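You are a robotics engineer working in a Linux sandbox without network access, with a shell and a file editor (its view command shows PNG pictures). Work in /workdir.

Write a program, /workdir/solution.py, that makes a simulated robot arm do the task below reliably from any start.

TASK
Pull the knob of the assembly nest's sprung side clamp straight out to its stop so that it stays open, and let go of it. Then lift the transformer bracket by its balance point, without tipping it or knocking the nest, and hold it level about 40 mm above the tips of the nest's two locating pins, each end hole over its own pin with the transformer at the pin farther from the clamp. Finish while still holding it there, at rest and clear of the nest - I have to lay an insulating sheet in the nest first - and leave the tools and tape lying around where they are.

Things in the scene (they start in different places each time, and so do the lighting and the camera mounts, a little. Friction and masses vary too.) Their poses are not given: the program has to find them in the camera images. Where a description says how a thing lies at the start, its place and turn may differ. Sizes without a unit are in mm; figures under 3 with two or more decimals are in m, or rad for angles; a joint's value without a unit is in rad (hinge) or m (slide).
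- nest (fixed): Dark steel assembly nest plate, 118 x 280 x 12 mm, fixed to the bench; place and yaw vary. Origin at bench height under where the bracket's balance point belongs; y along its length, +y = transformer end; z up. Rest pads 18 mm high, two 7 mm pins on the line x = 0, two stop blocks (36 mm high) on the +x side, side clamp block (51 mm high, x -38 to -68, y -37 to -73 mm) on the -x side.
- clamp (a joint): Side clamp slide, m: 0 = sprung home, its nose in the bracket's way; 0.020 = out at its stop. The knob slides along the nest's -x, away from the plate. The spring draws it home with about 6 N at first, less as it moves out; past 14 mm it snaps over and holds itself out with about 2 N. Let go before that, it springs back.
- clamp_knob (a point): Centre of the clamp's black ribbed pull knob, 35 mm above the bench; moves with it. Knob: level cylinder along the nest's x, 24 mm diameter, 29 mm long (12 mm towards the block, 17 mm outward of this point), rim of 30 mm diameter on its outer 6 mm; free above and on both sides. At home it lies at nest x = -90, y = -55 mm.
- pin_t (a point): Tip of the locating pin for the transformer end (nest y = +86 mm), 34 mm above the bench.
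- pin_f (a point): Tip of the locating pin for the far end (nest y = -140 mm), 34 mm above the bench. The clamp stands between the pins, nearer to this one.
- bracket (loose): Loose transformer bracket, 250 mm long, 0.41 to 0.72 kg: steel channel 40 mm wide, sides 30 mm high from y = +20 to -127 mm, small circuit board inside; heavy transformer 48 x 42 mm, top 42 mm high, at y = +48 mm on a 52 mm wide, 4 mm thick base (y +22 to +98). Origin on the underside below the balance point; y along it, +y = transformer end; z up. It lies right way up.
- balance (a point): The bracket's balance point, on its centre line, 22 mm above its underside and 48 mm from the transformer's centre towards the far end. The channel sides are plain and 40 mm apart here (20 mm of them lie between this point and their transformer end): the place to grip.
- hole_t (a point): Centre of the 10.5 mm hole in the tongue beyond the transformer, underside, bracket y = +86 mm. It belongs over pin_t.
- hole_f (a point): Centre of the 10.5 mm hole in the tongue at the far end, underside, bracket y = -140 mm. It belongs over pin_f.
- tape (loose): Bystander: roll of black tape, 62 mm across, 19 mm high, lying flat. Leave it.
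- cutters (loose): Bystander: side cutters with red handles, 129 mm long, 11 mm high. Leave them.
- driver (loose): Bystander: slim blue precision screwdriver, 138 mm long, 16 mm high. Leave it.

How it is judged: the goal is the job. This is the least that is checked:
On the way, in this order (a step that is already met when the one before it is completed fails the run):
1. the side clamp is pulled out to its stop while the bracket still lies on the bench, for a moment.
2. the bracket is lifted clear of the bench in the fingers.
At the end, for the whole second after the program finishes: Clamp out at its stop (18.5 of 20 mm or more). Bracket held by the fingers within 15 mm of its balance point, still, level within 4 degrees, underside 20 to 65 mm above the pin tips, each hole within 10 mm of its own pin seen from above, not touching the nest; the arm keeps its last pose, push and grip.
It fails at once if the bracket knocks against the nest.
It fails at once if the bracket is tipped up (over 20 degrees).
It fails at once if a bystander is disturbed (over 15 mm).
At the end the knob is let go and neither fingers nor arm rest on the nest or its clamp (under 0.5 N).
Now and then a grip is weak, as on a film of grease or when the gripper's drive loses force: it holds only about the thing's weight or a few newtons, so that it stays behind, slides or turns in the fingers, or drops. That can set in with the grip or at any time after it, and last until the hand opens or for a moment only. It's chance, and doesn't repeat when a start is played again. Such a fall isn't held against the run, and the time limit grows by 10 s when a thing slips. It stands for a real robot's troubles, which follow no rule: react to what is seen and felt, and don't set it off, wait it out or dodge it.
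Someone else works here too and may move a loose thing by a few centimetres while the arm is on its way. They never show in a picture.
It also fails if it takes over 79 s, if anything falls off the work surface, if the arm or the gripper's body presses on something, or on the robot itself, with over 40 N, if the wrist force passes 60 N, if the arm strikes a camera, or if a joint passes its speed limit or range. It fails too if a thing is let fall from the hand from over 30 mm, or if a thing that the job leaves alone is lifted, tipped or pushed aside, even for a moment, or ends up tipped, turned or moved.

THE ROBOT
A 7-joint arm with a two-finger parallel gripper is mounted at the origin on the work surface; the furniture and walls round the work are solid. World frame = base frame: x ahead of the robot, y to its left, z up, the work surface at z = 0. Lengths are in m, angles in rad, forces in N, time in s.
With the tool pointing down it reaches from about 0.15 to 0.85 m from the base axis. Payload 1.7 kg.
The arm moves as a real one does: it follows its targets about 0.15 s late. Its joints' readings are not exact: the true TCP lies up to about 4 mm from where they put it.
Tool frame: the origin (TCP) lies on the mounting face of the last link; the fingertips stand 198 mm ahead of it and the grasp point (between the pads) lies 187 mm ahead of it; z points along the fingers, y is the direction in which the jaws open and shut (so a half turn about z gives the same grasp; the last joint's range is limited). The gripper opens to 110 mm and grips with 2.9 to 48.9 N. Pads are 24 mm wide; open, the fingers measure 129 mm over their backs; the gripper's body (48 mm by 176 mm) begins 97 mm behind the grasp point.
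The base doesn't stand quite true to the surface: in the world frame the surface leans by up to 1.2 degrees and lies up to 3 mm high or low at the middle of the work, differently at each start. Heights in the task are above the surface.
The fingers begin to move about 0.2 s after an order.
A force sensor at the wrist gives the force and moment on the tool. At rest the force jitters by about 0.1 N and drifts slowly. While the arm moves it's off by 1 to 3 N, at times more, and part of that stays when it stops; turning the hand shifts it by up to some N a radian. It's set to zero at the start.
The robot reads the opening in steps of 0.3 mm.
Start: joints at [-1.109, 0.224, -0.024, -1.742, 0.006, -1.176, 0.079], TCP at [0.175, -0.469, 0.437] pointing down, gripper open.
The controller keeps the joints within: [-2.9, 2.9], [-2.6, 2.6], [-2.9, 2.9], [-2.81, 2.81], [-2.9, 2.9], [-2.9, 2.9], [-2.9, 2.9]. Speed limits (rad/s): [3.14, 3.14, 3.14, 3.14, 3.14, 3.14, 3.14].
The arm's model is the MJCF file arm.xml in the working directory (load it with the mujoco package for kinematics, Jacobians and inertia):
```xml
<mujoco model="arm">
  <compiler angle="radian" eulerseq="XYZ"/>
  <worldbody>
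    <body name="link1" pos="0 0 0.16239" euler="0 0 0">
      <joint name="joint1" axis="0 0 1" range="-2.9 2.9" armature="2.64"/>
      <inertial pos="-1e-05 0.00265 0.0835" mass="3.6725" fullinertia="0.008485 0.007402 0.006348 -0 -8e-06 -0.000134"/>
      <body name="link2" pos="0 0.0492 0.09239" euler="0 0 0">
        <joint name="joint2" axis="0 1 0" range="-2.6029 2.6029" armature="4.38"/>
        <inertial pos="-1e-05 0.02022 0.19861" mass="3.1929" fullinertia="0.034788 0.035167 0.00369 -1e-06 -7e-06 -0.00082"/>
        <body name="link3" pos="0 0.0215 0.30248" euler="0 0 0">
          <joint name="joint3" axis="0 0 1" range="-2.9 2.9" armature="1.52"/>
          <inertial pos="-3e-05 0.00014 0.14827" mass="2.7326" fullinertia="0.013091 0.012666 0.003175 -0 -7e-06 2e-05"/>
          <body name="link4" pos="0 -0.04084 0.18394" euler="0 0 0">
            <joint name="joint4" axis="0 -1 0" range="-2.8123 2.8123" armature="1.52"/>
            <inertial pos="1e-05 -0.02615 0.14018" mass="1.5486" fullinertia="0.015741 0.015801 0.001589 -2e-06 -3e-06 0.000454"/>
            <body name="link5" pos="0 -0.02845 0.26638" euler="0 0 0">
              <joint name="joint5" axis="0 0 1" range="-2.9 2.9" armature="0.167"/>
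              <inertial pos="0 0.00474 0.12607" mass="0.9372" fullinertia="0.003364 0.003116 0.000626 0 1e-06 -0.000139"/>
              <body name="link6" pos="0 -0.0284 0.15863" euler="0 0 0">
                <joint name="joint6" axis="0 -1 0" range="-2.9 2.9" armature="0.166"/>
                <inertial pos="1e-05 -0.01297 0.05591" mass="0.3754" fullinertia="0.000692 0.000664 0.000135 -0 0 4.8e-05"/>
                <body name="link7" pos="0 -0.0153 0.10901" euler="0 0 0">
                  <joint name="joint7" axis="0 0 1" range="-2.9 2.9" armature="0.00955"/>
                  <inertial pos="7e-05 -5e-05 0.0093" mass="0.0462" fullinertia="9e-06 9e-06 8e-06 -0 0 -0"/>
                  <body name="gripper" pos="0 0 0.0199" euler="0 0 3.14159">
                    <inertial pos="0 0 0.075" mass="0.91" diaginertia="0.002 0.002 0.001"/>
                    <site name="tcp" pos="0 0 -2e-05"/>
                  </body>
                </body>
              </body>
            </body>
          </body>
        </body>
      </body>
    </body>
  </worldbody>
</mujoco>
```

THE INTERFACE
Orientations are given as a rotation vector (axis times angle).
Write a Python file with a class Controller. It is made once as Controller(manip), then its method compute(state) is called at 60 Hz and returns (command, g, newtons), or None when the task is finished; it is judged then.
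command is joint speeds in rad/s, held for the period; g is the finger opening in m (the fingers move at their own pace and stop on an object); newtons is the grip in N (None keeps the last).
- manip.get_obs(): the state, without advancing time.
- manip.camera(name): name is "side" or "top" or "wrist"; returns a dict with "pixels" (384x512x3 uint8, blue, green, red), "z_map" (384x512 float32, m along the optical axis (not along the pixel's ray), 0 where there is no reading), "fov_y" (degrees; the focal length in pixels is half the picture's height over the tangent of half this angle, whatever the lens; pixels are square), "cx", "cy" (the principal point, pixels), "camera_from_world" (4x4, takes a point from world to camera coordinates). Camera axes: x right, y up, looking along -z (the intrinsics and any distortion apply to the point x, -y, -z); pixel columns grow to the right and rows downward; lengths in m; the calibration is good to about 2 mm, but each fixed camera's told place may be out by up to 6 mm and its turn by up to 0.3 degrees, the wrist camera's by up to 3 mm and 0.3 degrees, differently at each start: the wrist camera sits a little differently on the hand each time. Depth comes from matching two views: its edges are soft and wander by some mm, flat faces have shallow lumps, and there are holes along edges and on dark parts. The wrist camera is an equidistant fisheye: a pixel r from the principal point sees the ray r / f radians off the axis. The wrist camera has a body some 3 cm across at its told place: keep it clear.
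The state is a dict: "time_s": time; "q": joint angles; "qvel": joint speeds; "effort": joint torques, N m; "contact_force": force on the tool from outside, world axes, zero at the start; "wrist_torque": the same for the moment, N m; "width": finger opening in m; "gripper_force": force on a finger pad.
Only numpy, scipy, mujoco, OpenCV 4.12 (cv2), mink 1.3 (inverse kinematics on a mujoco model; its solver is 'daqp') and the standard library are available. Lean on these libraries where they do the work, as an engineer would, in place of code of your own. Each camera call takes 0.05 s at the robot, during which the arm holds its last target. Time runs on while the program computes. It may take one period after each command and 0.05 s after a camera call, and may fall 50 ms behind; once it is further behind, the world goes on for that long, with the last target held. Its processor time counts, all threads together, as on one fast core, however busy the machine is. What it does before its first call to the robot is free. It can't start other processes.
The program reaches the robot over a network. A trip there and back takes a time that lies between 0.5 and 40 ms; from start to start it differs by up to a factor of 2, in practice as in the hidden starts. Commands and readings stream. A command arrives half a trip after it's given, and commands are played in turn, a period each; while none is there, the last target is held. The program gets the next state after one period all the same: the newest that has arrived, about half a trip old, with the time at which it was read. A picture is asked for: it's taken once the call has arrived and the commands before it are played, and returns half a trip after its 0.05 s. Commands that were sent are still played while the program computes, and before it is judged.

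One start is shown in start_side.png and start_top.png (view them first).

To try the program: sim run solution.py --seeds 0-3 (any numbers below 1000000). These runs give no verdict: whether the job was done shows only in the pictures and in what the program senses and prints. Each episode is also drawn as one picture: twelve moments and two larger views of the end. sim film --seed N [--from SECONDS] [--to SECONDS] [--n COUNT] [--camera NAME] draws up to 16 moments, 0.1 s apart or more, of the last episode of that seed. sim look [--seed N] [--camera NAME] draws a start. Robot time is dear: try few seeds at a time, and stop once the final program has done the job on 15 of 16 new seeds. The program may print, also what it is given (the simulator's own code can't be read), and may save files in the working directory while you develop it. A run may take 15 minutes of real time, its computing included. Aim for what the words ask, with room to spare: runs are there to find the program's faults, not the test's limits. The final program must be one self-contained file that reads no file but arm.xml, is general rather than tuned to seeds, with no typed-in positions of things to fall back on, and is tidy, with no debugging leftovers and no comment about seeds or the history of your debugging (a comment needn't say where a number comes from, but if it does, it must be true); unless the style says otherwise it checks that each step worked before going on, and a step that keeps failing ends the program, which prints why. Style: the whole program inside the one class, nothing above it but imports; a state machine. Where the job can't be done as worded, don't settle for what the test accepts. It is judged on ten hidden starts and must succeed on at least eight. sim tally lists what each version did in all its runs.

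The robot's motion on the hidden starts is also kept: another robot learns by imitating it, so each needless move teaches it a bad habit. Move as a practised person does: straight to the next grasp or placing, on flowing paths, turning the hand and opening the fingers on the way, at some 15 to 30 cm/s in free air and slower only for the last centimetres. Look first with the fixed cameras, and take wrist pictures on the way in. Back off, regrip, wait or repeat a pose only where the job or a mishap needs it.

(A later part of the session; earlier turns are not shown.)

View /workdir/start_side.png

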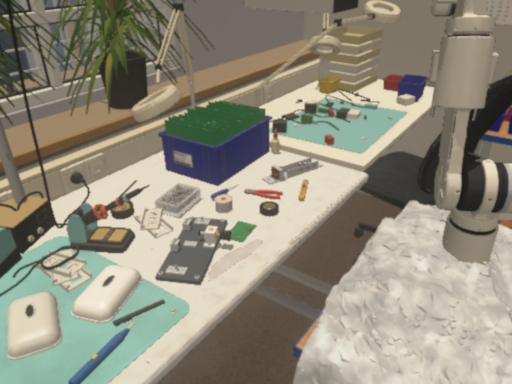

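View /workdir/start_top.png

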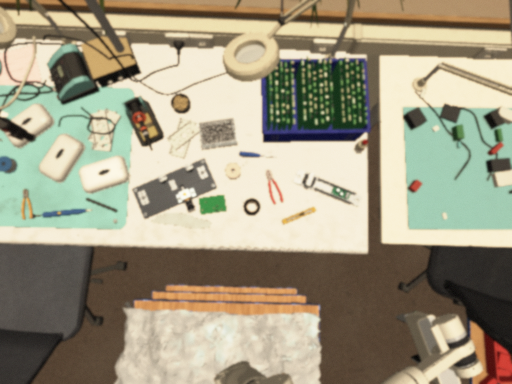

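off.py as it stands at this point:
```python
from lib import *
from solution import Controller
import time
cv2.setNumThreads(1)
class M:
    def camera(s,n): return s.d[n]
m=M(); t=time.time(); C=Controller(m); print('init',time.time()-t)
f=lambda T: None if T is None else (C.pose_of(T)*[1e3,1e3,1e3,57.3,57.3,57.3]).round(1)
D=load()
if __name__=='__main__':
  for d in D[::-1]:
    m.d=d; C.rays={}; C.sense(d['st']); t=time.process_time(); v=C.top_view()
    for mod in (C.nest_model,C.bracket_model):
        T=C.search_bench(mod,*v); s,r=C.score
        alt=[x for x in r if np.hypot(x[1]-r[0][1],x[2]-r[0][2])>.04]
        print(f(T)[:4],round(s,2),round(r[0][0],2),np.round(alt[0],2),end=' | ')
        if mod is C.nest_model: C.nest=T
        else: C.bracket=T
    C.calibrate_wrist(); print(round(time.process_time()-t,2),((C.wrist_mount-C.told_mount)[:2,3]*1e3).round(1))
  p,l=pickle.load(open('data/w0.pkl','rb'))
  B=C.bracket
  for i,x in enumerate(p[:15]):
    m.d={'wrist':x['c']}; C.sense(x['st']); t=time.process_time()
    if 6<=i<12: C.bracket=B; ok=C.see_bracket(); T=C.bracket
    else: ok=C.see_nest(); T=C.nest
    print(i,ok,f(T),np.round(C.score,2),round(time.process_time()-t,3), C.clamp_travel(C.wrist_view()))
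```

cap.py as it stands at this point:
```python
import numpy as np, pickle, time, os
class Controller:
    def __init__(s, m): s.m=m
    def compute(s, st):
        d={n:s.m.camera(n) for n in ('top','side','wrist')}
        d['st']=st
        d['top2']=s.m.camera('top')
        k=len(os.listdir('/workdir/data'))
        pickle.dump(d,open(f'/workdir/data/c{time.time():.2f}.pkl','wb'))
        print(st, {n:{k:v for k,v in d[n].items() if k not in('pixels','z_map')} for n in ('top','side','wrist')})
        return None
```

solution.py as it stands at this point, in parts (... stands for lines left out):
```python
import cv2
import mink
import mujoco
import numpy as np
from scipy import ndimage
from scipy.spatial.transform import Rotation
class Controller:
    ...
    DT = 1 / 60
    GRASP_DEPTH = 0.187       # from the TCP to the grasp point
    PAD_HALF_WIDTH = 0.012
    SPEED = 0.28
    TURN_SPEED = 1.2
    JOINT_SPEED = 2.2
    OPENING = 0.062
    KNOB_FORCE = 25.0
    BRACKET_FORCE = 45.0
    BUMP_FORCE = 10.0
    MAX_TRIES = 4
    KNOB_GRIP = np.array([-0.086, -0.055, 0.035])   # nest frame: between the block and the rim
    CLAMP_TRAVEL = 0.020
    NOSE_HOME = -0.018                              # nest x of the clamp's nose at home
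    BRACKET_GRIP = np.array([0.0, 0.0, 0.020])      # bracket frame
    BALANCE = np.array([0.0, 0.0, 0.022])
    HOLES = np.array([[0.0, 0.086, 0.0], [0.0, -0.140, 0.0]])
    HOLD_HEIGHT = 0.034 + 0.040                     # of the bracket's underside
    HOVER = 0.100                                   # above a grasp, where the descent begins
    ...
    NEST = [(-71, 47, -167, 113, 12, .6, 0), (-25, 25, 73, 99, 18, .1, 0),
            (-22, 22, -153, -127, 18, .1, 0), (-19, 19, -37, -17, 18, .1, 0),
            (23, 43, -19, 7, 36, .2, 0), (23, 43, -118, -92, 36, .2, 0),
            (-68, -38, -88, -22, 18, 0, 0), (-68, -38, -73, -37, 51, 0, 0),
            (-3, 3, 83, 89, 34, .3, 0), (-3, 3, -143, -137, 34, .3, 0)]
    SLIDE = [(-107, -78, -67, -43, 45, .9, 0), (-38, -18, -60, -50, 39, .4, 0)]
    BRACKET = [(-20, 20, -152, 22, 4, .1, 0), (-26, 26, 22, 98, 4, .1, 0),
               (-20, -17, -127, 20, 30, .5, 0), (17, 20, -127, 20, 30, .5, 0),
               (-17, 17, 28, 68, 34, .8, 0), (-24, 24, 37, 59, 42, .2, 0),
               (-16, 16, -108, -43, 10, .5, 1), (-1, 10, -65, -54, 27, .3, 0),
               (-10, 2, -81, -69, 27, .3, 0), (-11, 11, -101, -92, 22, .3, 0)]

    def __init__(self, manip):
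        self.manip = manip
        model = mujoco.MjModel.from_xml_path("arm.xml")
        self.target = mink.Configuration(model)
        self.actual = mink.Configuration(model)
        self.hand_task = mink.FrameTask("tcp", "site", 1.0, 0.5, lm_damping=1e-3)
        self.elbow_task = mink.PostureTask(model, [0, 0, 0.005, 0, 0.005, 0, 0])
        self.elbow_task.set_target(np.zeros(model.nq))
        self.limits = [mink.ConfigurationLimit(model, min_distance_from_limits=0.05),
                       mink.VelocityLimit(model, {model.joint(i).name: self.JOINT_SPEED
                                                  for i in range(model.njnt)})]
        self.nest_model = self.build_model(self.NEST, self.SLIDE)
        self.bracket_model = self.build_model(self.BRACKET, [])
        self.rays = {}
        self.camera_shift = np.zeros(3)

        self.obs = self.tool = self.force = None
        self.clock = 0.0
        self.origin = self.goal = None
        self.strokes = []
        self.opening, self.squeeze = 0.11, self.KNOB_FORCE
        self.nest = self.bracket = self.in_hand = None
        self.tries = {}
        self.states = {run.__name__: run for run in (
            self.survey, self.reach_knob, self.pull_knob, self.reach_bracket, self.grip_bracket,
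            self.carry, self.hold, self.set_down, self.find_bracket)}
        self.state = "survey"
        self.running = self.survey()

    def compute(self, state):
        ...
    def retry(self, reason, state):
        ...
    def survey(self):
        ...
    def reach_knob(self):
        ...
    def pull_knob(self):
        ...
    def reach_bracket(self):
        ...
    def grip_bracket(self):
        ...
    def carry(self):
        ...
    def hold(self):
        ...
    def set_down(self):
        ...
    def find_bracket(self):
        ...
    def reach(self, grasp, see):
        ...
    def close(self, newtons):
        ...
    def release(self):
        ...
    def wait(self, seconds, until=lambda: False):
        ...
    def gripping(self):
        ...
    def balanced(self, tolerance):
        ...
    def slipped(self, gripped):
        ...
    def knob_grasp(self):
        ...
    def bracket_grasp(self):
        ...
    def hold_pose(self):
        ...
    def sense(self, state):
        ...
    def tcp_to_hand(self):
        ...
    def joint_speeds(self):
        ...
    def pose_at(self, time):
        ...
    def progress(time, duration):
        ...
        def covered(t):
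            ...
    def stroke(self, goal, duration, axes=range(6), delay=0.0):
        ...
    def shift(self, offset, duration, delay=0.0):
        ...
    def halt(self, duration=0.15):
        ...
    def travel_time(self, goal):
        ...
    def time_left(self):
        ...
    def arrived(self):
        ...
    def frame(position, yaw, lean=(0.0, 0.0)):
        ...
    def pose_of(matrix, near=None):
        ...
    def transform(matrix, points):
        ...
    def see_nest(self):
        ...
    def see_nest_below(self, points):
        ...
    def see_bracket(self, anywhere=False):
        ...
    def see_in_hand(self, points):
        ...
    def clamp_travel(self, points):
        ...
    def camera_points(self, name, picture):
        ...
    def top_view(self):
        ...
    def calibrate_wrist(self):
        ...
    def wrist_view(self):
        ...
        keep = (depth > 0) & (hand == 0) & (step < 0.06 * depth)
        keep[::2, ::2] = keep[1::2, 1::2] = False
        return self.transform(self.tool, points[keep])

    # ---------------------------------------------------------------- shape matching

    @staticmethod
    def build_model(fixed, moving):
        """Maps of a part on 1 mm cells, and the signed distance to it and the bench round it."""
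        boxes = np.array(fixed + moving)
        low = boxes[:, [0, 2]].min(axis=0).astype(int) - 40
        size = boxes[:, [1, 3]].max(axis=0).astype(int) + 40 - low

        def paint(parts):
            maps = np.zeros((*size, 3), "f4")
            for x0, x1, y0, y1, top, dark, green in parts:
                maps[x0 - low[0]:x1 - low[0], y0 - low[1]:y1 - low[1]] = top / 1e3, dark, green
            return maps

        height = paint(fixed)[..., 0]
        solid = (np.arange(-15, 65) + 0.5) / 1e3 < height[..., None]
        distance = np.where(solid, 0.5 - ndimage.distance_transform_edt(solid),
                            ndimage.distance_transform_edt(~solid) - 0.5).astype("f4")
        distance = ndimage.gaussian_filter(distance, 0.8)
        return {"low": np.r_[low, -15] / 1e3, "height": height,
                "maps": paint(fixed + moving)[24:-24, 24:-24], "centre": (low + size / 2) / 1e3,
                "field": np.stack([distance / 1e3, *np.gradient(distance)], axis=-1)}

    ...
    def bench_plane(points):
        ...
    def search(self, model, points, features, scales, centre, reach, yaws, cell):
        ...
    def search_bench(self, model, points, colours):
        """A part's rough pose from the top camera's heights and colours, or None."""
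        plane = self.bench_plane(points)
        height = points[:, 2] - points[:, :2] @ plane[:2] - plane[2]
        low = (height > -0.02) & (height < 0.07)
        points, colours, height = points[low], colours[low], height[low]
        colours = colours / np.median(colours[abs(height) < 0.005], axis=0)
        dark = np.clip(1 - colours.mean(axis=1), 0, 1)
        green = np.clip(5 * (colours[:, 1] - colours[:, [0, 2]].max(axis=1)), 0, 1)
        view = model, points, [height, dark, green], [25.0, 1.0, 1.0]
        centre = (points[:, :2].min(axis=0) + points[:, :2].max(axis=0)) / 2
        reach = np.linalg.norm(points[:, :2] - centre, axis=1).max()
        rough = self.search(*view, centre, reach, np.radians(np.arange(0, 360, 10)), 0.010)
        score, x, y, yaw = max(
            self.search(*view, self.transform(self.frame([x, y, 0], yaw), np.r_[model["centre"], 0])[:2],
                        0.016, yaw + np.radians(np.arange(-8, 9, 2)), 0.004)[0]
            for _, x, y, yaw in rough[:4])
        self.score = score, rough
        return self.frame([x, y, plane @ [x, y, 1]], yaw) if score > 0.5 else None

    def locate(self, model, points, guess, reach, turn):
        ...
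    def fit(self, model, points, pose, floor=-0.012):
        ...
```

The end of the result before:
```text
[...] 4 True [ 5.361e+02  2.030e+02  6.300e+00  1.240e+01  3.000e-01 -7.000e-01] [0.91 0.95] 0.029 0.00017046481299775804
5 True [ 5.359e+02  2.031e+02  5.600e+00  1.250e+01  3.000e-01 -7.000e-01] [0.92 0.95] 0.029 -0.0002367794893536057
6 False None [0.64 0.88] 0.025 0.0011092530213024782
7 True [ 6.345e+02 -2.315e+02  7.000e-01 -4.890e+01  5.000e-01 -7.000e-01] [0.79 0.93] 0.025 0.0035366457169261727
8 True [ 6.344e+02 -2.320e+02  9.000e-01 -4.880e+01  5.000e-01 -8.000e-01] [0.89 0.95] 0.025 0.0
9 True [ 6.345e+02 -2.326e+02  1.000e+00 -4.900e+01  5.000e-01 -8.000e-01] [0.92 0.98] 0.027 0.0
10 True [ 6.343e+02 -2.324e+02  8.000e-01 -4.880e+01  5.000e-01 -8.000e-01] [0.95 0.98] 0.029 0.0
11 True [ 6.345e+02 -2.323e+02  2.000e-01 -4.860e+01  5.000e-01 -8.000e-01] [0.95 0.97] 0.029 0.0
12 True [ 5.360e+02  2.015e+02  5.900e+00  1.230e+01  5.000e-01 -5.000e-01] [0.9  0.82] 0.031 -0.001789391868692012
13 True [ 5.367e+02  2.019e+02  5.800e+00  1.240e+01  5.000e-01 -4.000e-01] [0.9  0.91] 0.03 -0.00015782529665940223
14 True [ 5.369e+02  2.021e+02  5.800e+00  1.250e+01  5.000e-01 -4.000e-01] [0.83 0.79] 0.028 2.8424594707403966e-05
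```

```bash
cd /workdir; cat > off2.py <<'E'
from off import *
np.set_printoptions(suppress=True,linewidth=150)
rows=[];acc=[]
for d in D:
    m.d=d; C.rays={}; C.sense(d['st']); P,col=C.top_view(); T=C.search_bench(C.bracket_model,P,col)
    pl=C.bench_plane(P); h=P[:,2]-P[:,:2]@pl[:2]-pl[2]; col=col/np.median(col[abs(h)<.005],axis=0)
    F=np.c_[h*25,np.clip(1-col.mean(1),0,1),np.clip(5*(col[:,1]-col[:,[0,2]].max(1)),0,1)]
    L=C.transform(np.linalg.inv(T),P)*1e3
    from scipy.interpolate import griddata
    k=(abs(L[:,0])<60)&(abs(L[:,1])<190)
    X,Y=np.mgrid[-42:42,-168:114]
    G=griddata(L[k,:2],F[k],(X,Y),fill_value=0); acc.append(G)
acc.append(np.mean(acc,0)); acc.append(cv2.GaussianBlur(C.bracket_model['maps']*np.float32([25,1,1]),(0,0),3))
cv2.imwrite('a.png',np.clip(np.vstack([np.hstack([G[...,i] for i in range(3)]) for G in acc])*220+20,0,255).astype('u1'))
A=acc[-2]; print(A[42,::8].round(2).T); print(A[::4,140].round(2).T); print(A[::4,216].round(2).T)
E
python off2.py
```

View /workdir/a.png

```text
init 2.124612808227539
[[-0.14 -0.11 -0.01  0.03  0.05  0.06  0.11  0.17  0.31  0.39  0.36  0.41  0.44  0.35  0.38  0.25  0.15  0.09  0.08  0.1   0.12  0.13  0.08  0.1
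   0.34  0.71  0.94  0.98  0.9   0.65  0.28  0.06  0.06 -0.01  0.01 -0.02]
 [ 0.03  0.02  0.04  0.07  0.07  0.07  0.06  0.13  0.34  0.3   0.52  0.33  0.28  0.47  0.47  0.5   0.18  0.06  0.06  0.06  0.06  0.06  0.09  0.09
   0.25  0.64  0.34  0.07  0.22  0.63  0.29  0.08  0.07  0.06  0.01  0.  ]
 [ 0.    0.    0.    0.    0.    0.    0.    0.03  0.26  0.04  0.55  0.17  0.18  0.32  0.24  0.7   0.13  0.    0.    0.    0.    0.    0.    0.
   0.    0.    0.    0.    0.    0.    0.    0.    0.    0.    0.    0.  ]]
[[ 0.   -0.01 -0.   -0.03  0.05  0.2   0.25  0.24  0.2   0.16  0.1   0.06  0.13  0.09  0.17  0.23  0.26  0.17  0.1   0.04 -0.  ]
 [ 0.    0.    0.    0.02  0.11  0.3   0.35  0.22  0.11  0.07  0.06  0.06  0.07  0.14  0.29  0.35  0.21  0.08  0.03  0.01  0.  ]
 [ 0.    0.    0.    0.    0.    0.    0.    0.    0.    0.    0.    0.    0.    0.    0.    0.    0.    0.    0.    0.    0.  ]]
[[-0.04 -0.05 -0.04  0.02  0.26  0.6   0.87  0.95  0.97  0.98  0.99  0.98  0.98  0.99  0.91  0.86  0.72  0.57  0.42  0.27  0.11]
 [ 0.    0.02  0.05  0.16  0.37  0.33  0.12  0.07  0.07  0.07  0.07  0.07  0.07  0.07  0.07  0.07  0.06  0.05  0.04  0.03  0.02]
 [ 0.    0.    0.    0.    0.    0.    0.    0.    0.    0.    0.    0.    0.    0.    0.    0.    0.    0.    0.    0.    0.  ]]
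```

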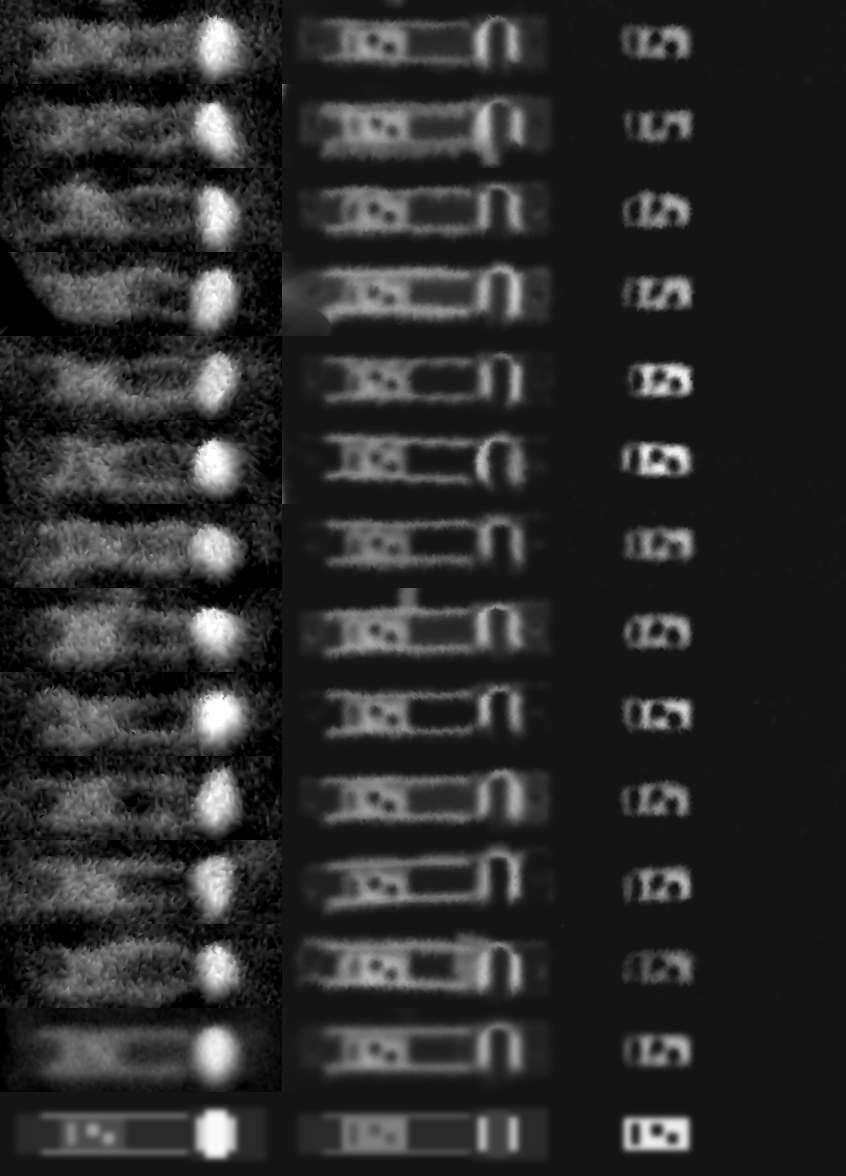

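```bash
cd /workdir; python - <<'E'
s=open('solution.py').read()
s=s.replace("(-20, -17, -127, 20, 30, .5, 0), (17, 20, -127, 20, 30, .5, 0)","(-20, -17, -127, 20, 30, 1, 0), (17, 20, -127, 20, 30, 1, 0)")
s=s.replace("(-17, 17, 28, 68, 34, .8, 0), (-24, 24, 37, 59, 42, .2, 0)","(-17, 17, 28, 68, 34, 1, 0), (-24, 24, 37, 59, 42, .1, 0)")
s=s.replace("10, .5, 1)","10, .5, .7)")
s=s.replace("self.build_model(self.NEST, self.SLIDE)","self.build_model(self.NEST, self.SLIDE, [25, 1])").replace("self.build_model(self.BRACKET, [])","self.build_model(self.BRACKET, [], [20, 2, 1])")
s=s.replace('def build_model(fixed, moving):\n        """Maps of a part on 1 mm cells, and the signed distance to it and the bench round it."""','def build_model(fixed, moving, scales):\n        """Maps of a part on 1 mm cells, and the signed distance to it and the bench round it.\n\n        scales weigh height, darkness and green when the part is sought from above.\n        """')
s=s.replace('"height": height,\n','"height": height, "scales": scales,\n').replace("[height, dark, green], [25.0, 1.0, 1.0]",'[height, dark, green], model["scales"]')
open('solution.py','w').write(s)
E
sed -i 's/^cv2.setNum/np.set_printoptions(suppress=True,linewidth=200);cv2.setNum/' off.py; OMP_NUM_THREADS=1 OPENBLAS_NUM_THREADS=1 python off.py | head -13
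cat > tail.txt <<'E'

import pickle, time, os
_Base = Controller
class _Manip:
    def __init__(s, m, c): s.m=m; s.c=c
    def get_obs(s): return s.m.get_obs()
    def camera(s, n):
        p=s.m.camera(n); s.c._pics.append(dict(name=n,c=p,st=s.c.obs,state=s.c.state)); return p
class Controller(_Base):
    def __init__(s, m):
        s._pics=[]; s._log=[]; s._last=None; s._id=f'{time.time():.2f}'; s._saved=0
        super().__init__(_Manip(m,s))
    def fit(s, model, points, pose, **k):
        T,m=super().fit(model,points,pose,**k)
        f=lambda T:(s.pose_of(T)*[1e3,1e3,1e3,57.3,57.3,57.3]).round(1).tolist()
        if k: 
            H=np.linalg.inv(s.tool)@T; print('   hand',(s.transform(H,s.BALANCE)*1e3).round(1),np.degrees(Rotation.from_matrix(H[:3,:3]@s.frame([0,0,0],np.pi/2)[:3,:3]).as_rotvec()).round(1),round(m,2),'t',round(s.obs['time_s'],2))
        else: print('   nest' if model is s.nest_model else '   brkt',f(T),round(m,2),'t',round(s.obs['time_s'],2))
        return T,m
    def clamp_travel(s,p):
        v=super().clamp_travel(p); print('   travel',round(v*1e3,1)); return v
    def _save(s): pickle.dump((s._pics,s._log),open(f'/workdir/data/r{s._id}.pkl','wb'))
    def compute(s, st):
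        t=time.process_time(); r=super().compute(st)
        s._log.append(dict(st=st,state=s.state,cmd=s.pose_at(s.clock),act=s.pose_of(s.tool),g=s.opening,cpu=time.process_time()-t))
        if s.state!=s._last: print(f"{st['time_s']:.2f} {s.state} w={st['width']:.4f} gf={st['gripper_force']:.1f} F={st['contact_force'].round(1)}"); s._last=s.state
        if r is None: print(s._id); s._save()
        return r
E
cat > go.sh <<'E'
cat solution.py tail.txt > dev.py; sim run dev.py --seeds $1
E
sh go.sh 0-1
```

```text
init 1.9238171577453613
[565.4 293.8   0.   12. ] 0.92 0.93 [0.72 0.56 0.23 3.32] | [ 620.9 -253.7    3.1  -30. ] 0.88 0.87 [ 0.66  0.56 -0.13  1.75] | 0.42 [1.8 1.8]
[628.3 294.1  -2.   46. ] 0.92 0.92 [0.68 0.66 0.24 4.01] | [ 630.7 -197.9    0.5    0. ] 0.89 0.89 [ 0.66  0.58 -0.22  0.7 ] | 0.43 [-0.6  2. ]
[554.3 261.    1.4  26. ] 0.92 0.93 [0.69 0.57 0.2  3.67] | [ 606.1 -270.5   -4.8  -50. ] 0.92 0.93 [ 0.63  0.   -0.72  3.49] | 0.41 [ 1.  -1.1]
[561.3 350.8   7.7  48. ] 0.92 0.93 [0.68 0.59 0.3  4.01] | [ 646.6 -286.2    6.4  -62. ] 0.91 0.92 [0.64 0.56 0.19 0.17] | 0.41 [ 0.3 -0.4]
[597.5 325.8  15.   36. ] 0.91 0.9 [0.71 0.61 0.26 3.84] | [ 616.8 -233.9    5.5  -58. ] 0.92 0.9 [ 0.74 -0.02 -0.74  0.17] | 0.41 [-0.1  0.2]
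[632.7 277.2  12.5  24. ] 0.85 0.8 [0.68 0.63 0.22 3.49] | [ 634.7 -290.3   11.4  -52. ] 0.89 0.88 [0.69 0.64 0.03 5.06] | 0.41 [-0.4  1.7]
[609.5 320.    1.3  24. ] 0.86 0.84 [0.65 0.62 0.26 3.67] | [ 580.7 -292.3   -8.  -100. ] 0.9 0.91 [ 0.67  0.02 -0.54  5.93] | 0.41 [-2.3  1.5]
[623.  309.1  -1.   14. ] 0.83 0.82 [0.67 0.61 0.24 3.32] | [ 631.2 -208.9    0.1  -10. ] 0.93 0.93 [ 0.66  0.57 -0.23  0.7 ] | 0.43 [-1.   0.9]
[566.3 320.6  -1.1  46. ] 0.9 0.87 [0.7  0.59 0.27 4.01] | [ 613.4 -299.9   -3.4  -30. ] 0.89 0.9 [0.72 0.7  0.01 0.17] | 0.42 [ 0.9 -1.1]
[552.6 297.9  -1.1  38. ] 0.86 0.85 [0.71 0.57 0.24 3.84] | [ 594.7 -301.8   -2.4  -52. ] 0.94 0.93 [ 0.64  0.59 -0.6   1.57] | 0.44 [-0.9  0.8]
[549.  279.4   1.2  22. ] 0.9 0.92 [0.76 0.56 0.22 3.49] | [ 588.6 -310.4   -6.6  -66. ] 0.89 0.89 [ 0.63  0.62 -0.6   4.71] | 0.42 [1.8 1.3]
[539.7 203.1  14.   12. ] 0.91 0.93 [0.69 0.54 0.14 3.32] | [ 638.7 -228.6    9.8  -48. ] 0.93 0.91 [ 0.64  0.56 -0.2   0.35] | 0.42 [0.2 1.7]
seed 0: ran (14.62 s, 0.38 s of it while the program computed)
  peaks (forces smoothed over 0.04 s; joint_speed as a share of its limit): {'wrist_N': 9.17, 'joint_speed': 0.27}
  printed:
    0.00 reach_knob w=0.1103 gf=0.0 F=[0. 0. 0.]
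       nest [536.3, 202.8, 6.9, 12.2, 0.3, -0.7] 0.88 t 2.88
       nest [536.2, 202.8, 6.0, 12.4, 0.4, -0.7] 0.92 t 3.67
    4.38 pull_knob w=0.0619 gf=0.0 F=[-1.5  0.1 -0.5]
       travel 18.9
    5.98 reach_bracket w=0.0440 gf=0.0 F=[-0.7 -0.2  0.1]
       brkt [634.6, -231.7, 0.5, -48.9, 0.5, -0.7] 0.79 t 7.89
       brkt [634.5, -232.1, 0.5, -48.6, 0.5, -0.8] 0.94 t 8.68
    9.38 grip_bracket w=0.0619 gf=0.0 F=[-0.7 -0.5 -0.2]
       hand [0.3 0.2 0.6] [0.2 0.1 0. ] 0.97 t 9.78
    9.78 carry w=0.0398 gf=39.6 F=[-1.3  0.1  0.7]
       hand [-0.2  0.6  0.6] [0.1 0.1 0.4] 0.97 t 10.44
       hand [-0.1  0.6  0.6] [0.2 0.1 0.3] 0.96 t 11.56
       hand [0.  0.6 0.6] [0.2 0.1 0.2] 0.96 t 12.28
       nest [536.8, 201.6, 5.7, 12.3, 0.5, -0.4] 0.92 t 12.28
    12.84 hold w=0.0398 gf=45.0 F=[-0.8 -0.4 -4. ]
       hand [0.1 0.5 0.6] [0.1 0.1 0.4] 0.96 t 13.24
       nest [536.4, 201.8, 5.8, 11.8, 0.4, -0.4] 0.88 t 13.24
    Holding the bracket 40 mm above the pins, holes within 2.2 mm, tilt 0.1 degrees.
    13.24 done w=0.0398 gf=45.0 F=[-0.3 -1.1 -4.1]
    1799224566.92
seed 1: ran (16.01 s, 0.35 s of it while the program computed)
  peaks (forces smoothed over 0.04 s; joint_speed as a share of its limit): {'wrist_N': 7.14, 'joint_speed': 0.24}
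  printed:
    0.00 reach_knob w=0.1103 gf=0.0 F=[0. 0. 0.]
       nest [571.4, 311.1, -2.3, 44.7, 1.3, 0.3] 0.88 t 3.27
       nest [571.6, 310.6, -2.2, 44.7, 1.3, 0.3] 0.92 t 4.06
    4.78 pull_knob w=0.0619 gf=0.0 F=[0.2 0.6 0. ]
       travel 19.1
    6.38 reach_bracket w=0.0440 gf=0.0 F=[-0.3  1.  -0.1]
       brkt [616.3, -308.9, -2.1, -31.0, 1.4, 0.0] 0.86 t 8.64
       brkt [615.7, -308.5, -2.3, -30.8, 1.3, 0.1] 0.95 t 9.41
    10.12 grip_bracket w=0.0619 gf=0.0 F=[0.3 0.7 0.2]
       hand [0.5 0.2 1.3] [ 0.3 -0.  -0.1] 0.96 t 10.53
    10.53 carry w=0.0398 gf=39.6 F=[ 0.4 -0.6 -0.9]
       hand [0.5 0.5 1.3] [0.2 0.  0.3] 0.97 t 11.19
       hand [0.4 0.5 1.4] [0.1 0.  0.1] 0.96 t 12.62
       hand [0.4 0.2 1.4] [ 0.3  0.  -0.3] 0.97 t 13.66
       nest [571.6, 310.2, -2.3, 44.7, 1.2, 0.4] 0.9 t 13.66
    14.23 hold w=0.0398 gf=45.0 F=[-0.7  0.9 -5.2]
       hand [0.4 0.7 1.4] [0.1 0.  0.4] 0.96 t 14.63
       nest [571.7, 310.1, -1.9, 44.7, 1.1, 0.4] 0.89 t 14.63
    Holding the bracket 40 mm above the pins, holes within 1.7 mm, tilt 0.2 degrees.
    14.63 done w=0.0398 gf=45.0 F=[-0.6  0.5 -5.9]
    1799224566.94
seed 0 drawn, picture: /workdir/pics/film_15_0.png
seed 1 drawn, picture: /workdir/pics/film_15_1.png
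2 run
```

View /workdir/pics/film_15_1.png

```bash
cd /workdir; cat > plot.py <<'E'
import sys,pickle,glob,numpy as np,cv2
f=glob.glob(f'data/r*{sys.argv[1]}.pkl')[0]; pics,L=pickle.load(open(f,'rb'))
t=np.array([x['st']['time_s'] for x in L]); A=np.array([x['act'] for x in L]);Cm=np.array([x['cmd'] for x in L])
import mujoco
m=mujoco.MjModel.from_xml_path('arm.xml'); d=mujoco.MjData(m); V=[];Z=[]
for x in L:
    d.qpos[:]=x['st']['q']; mujoco.mj_forward(m,d); p=d.site_xpos[0]+d.site_xmat[0].reshape(3,3)[:,2]*.187; J=np.zeros((3,7)); mujoco.mj_jac(m,d,J,None,p,m.body('gripper').id); V.append(J@x['st']['qvel']);Z.append(p[2])
V=np.array(V)
t0,t1=(float(sys.argv[2]),float(sys.argv[3])) if len(sys.argv)>2 else (0,t[-1])
P=[('speed',np.c_[np.linalg.norm(V,axis=1),V[:,2]]),('z',np.c_[Z,Cm[:,2]]),('F',np.array([x['st']['contact_force'] for x in L])),('M',np.array([x['st']['wrist_torque'] for x in L])),('w',np.array([[x['st']['width'],x['g']] for x in L])),('gf',np.array([[x['st']['gripper_force']] for x in L]))]
W,H=1600,190; ims=[];k=(t>=t0)&(t<=t1)
for n,Y in P:
    im=np.full((H,W,3),255,'u1'); lo,hi=Y[k].min(),Y[k].max()+1e-9
    for s in range(int(t0),int(t1)+1): x=int((s-t0)/(t1-t0)*W); cv2.line(im,(x,0),(x,H),(220,)*3); cv2.putText(im,str(s),(x,H-2),0,.4,(0,0,0))
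    for j in range(Y.shape[1]): cv2.polylines(im,[np.c_[(t[k]-t0)/(t1-t0)*W,H-10-(Y[k,j]-lo)/(hi-lo)*(H-20)].astype('i4')],False,[(0,0,255),(0,160,0),(255,0,0)][j])
    cv2.putText(im,f'{n} {lo:.3f}..{hi:.3f}',(5,15),0,.5,(0,0,0)); ims.append(im)
cv2.imwrite('a.png',np.vstack(ims))
I=[p['c']['pixels'] for p in pics if p['name']=='wrist'][1:][-16:]; I+=[I[0]*0]*(-len(I)%4)
cv2.imwrite('b.png',np.vstack([np.hstack(I[i:i+4]) for i in range(0,len(I),4)]))
print(sorted([round(x['cpu'],3) for x in L])[-12:])
E
python plot.py 566.94
```

View /workdir/a.png

View /workdir/b.png

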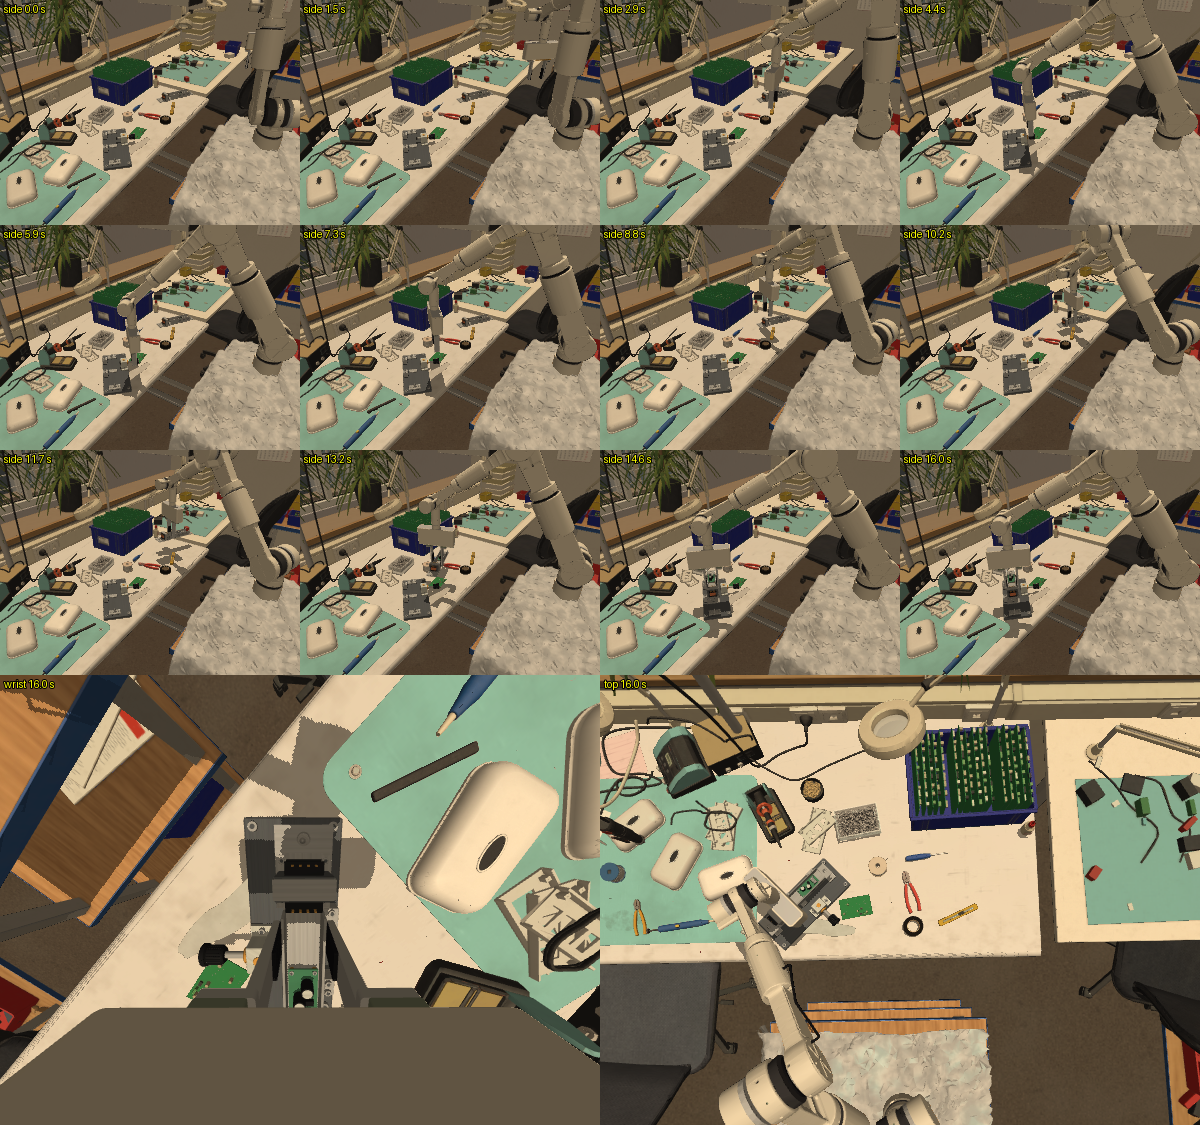

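```text
[0.002, 0.01, 0.02, 0.021, 0.023, 0.029, 0.032, 0.032, 0.033, 0.037, 0.041, 0.45]
```

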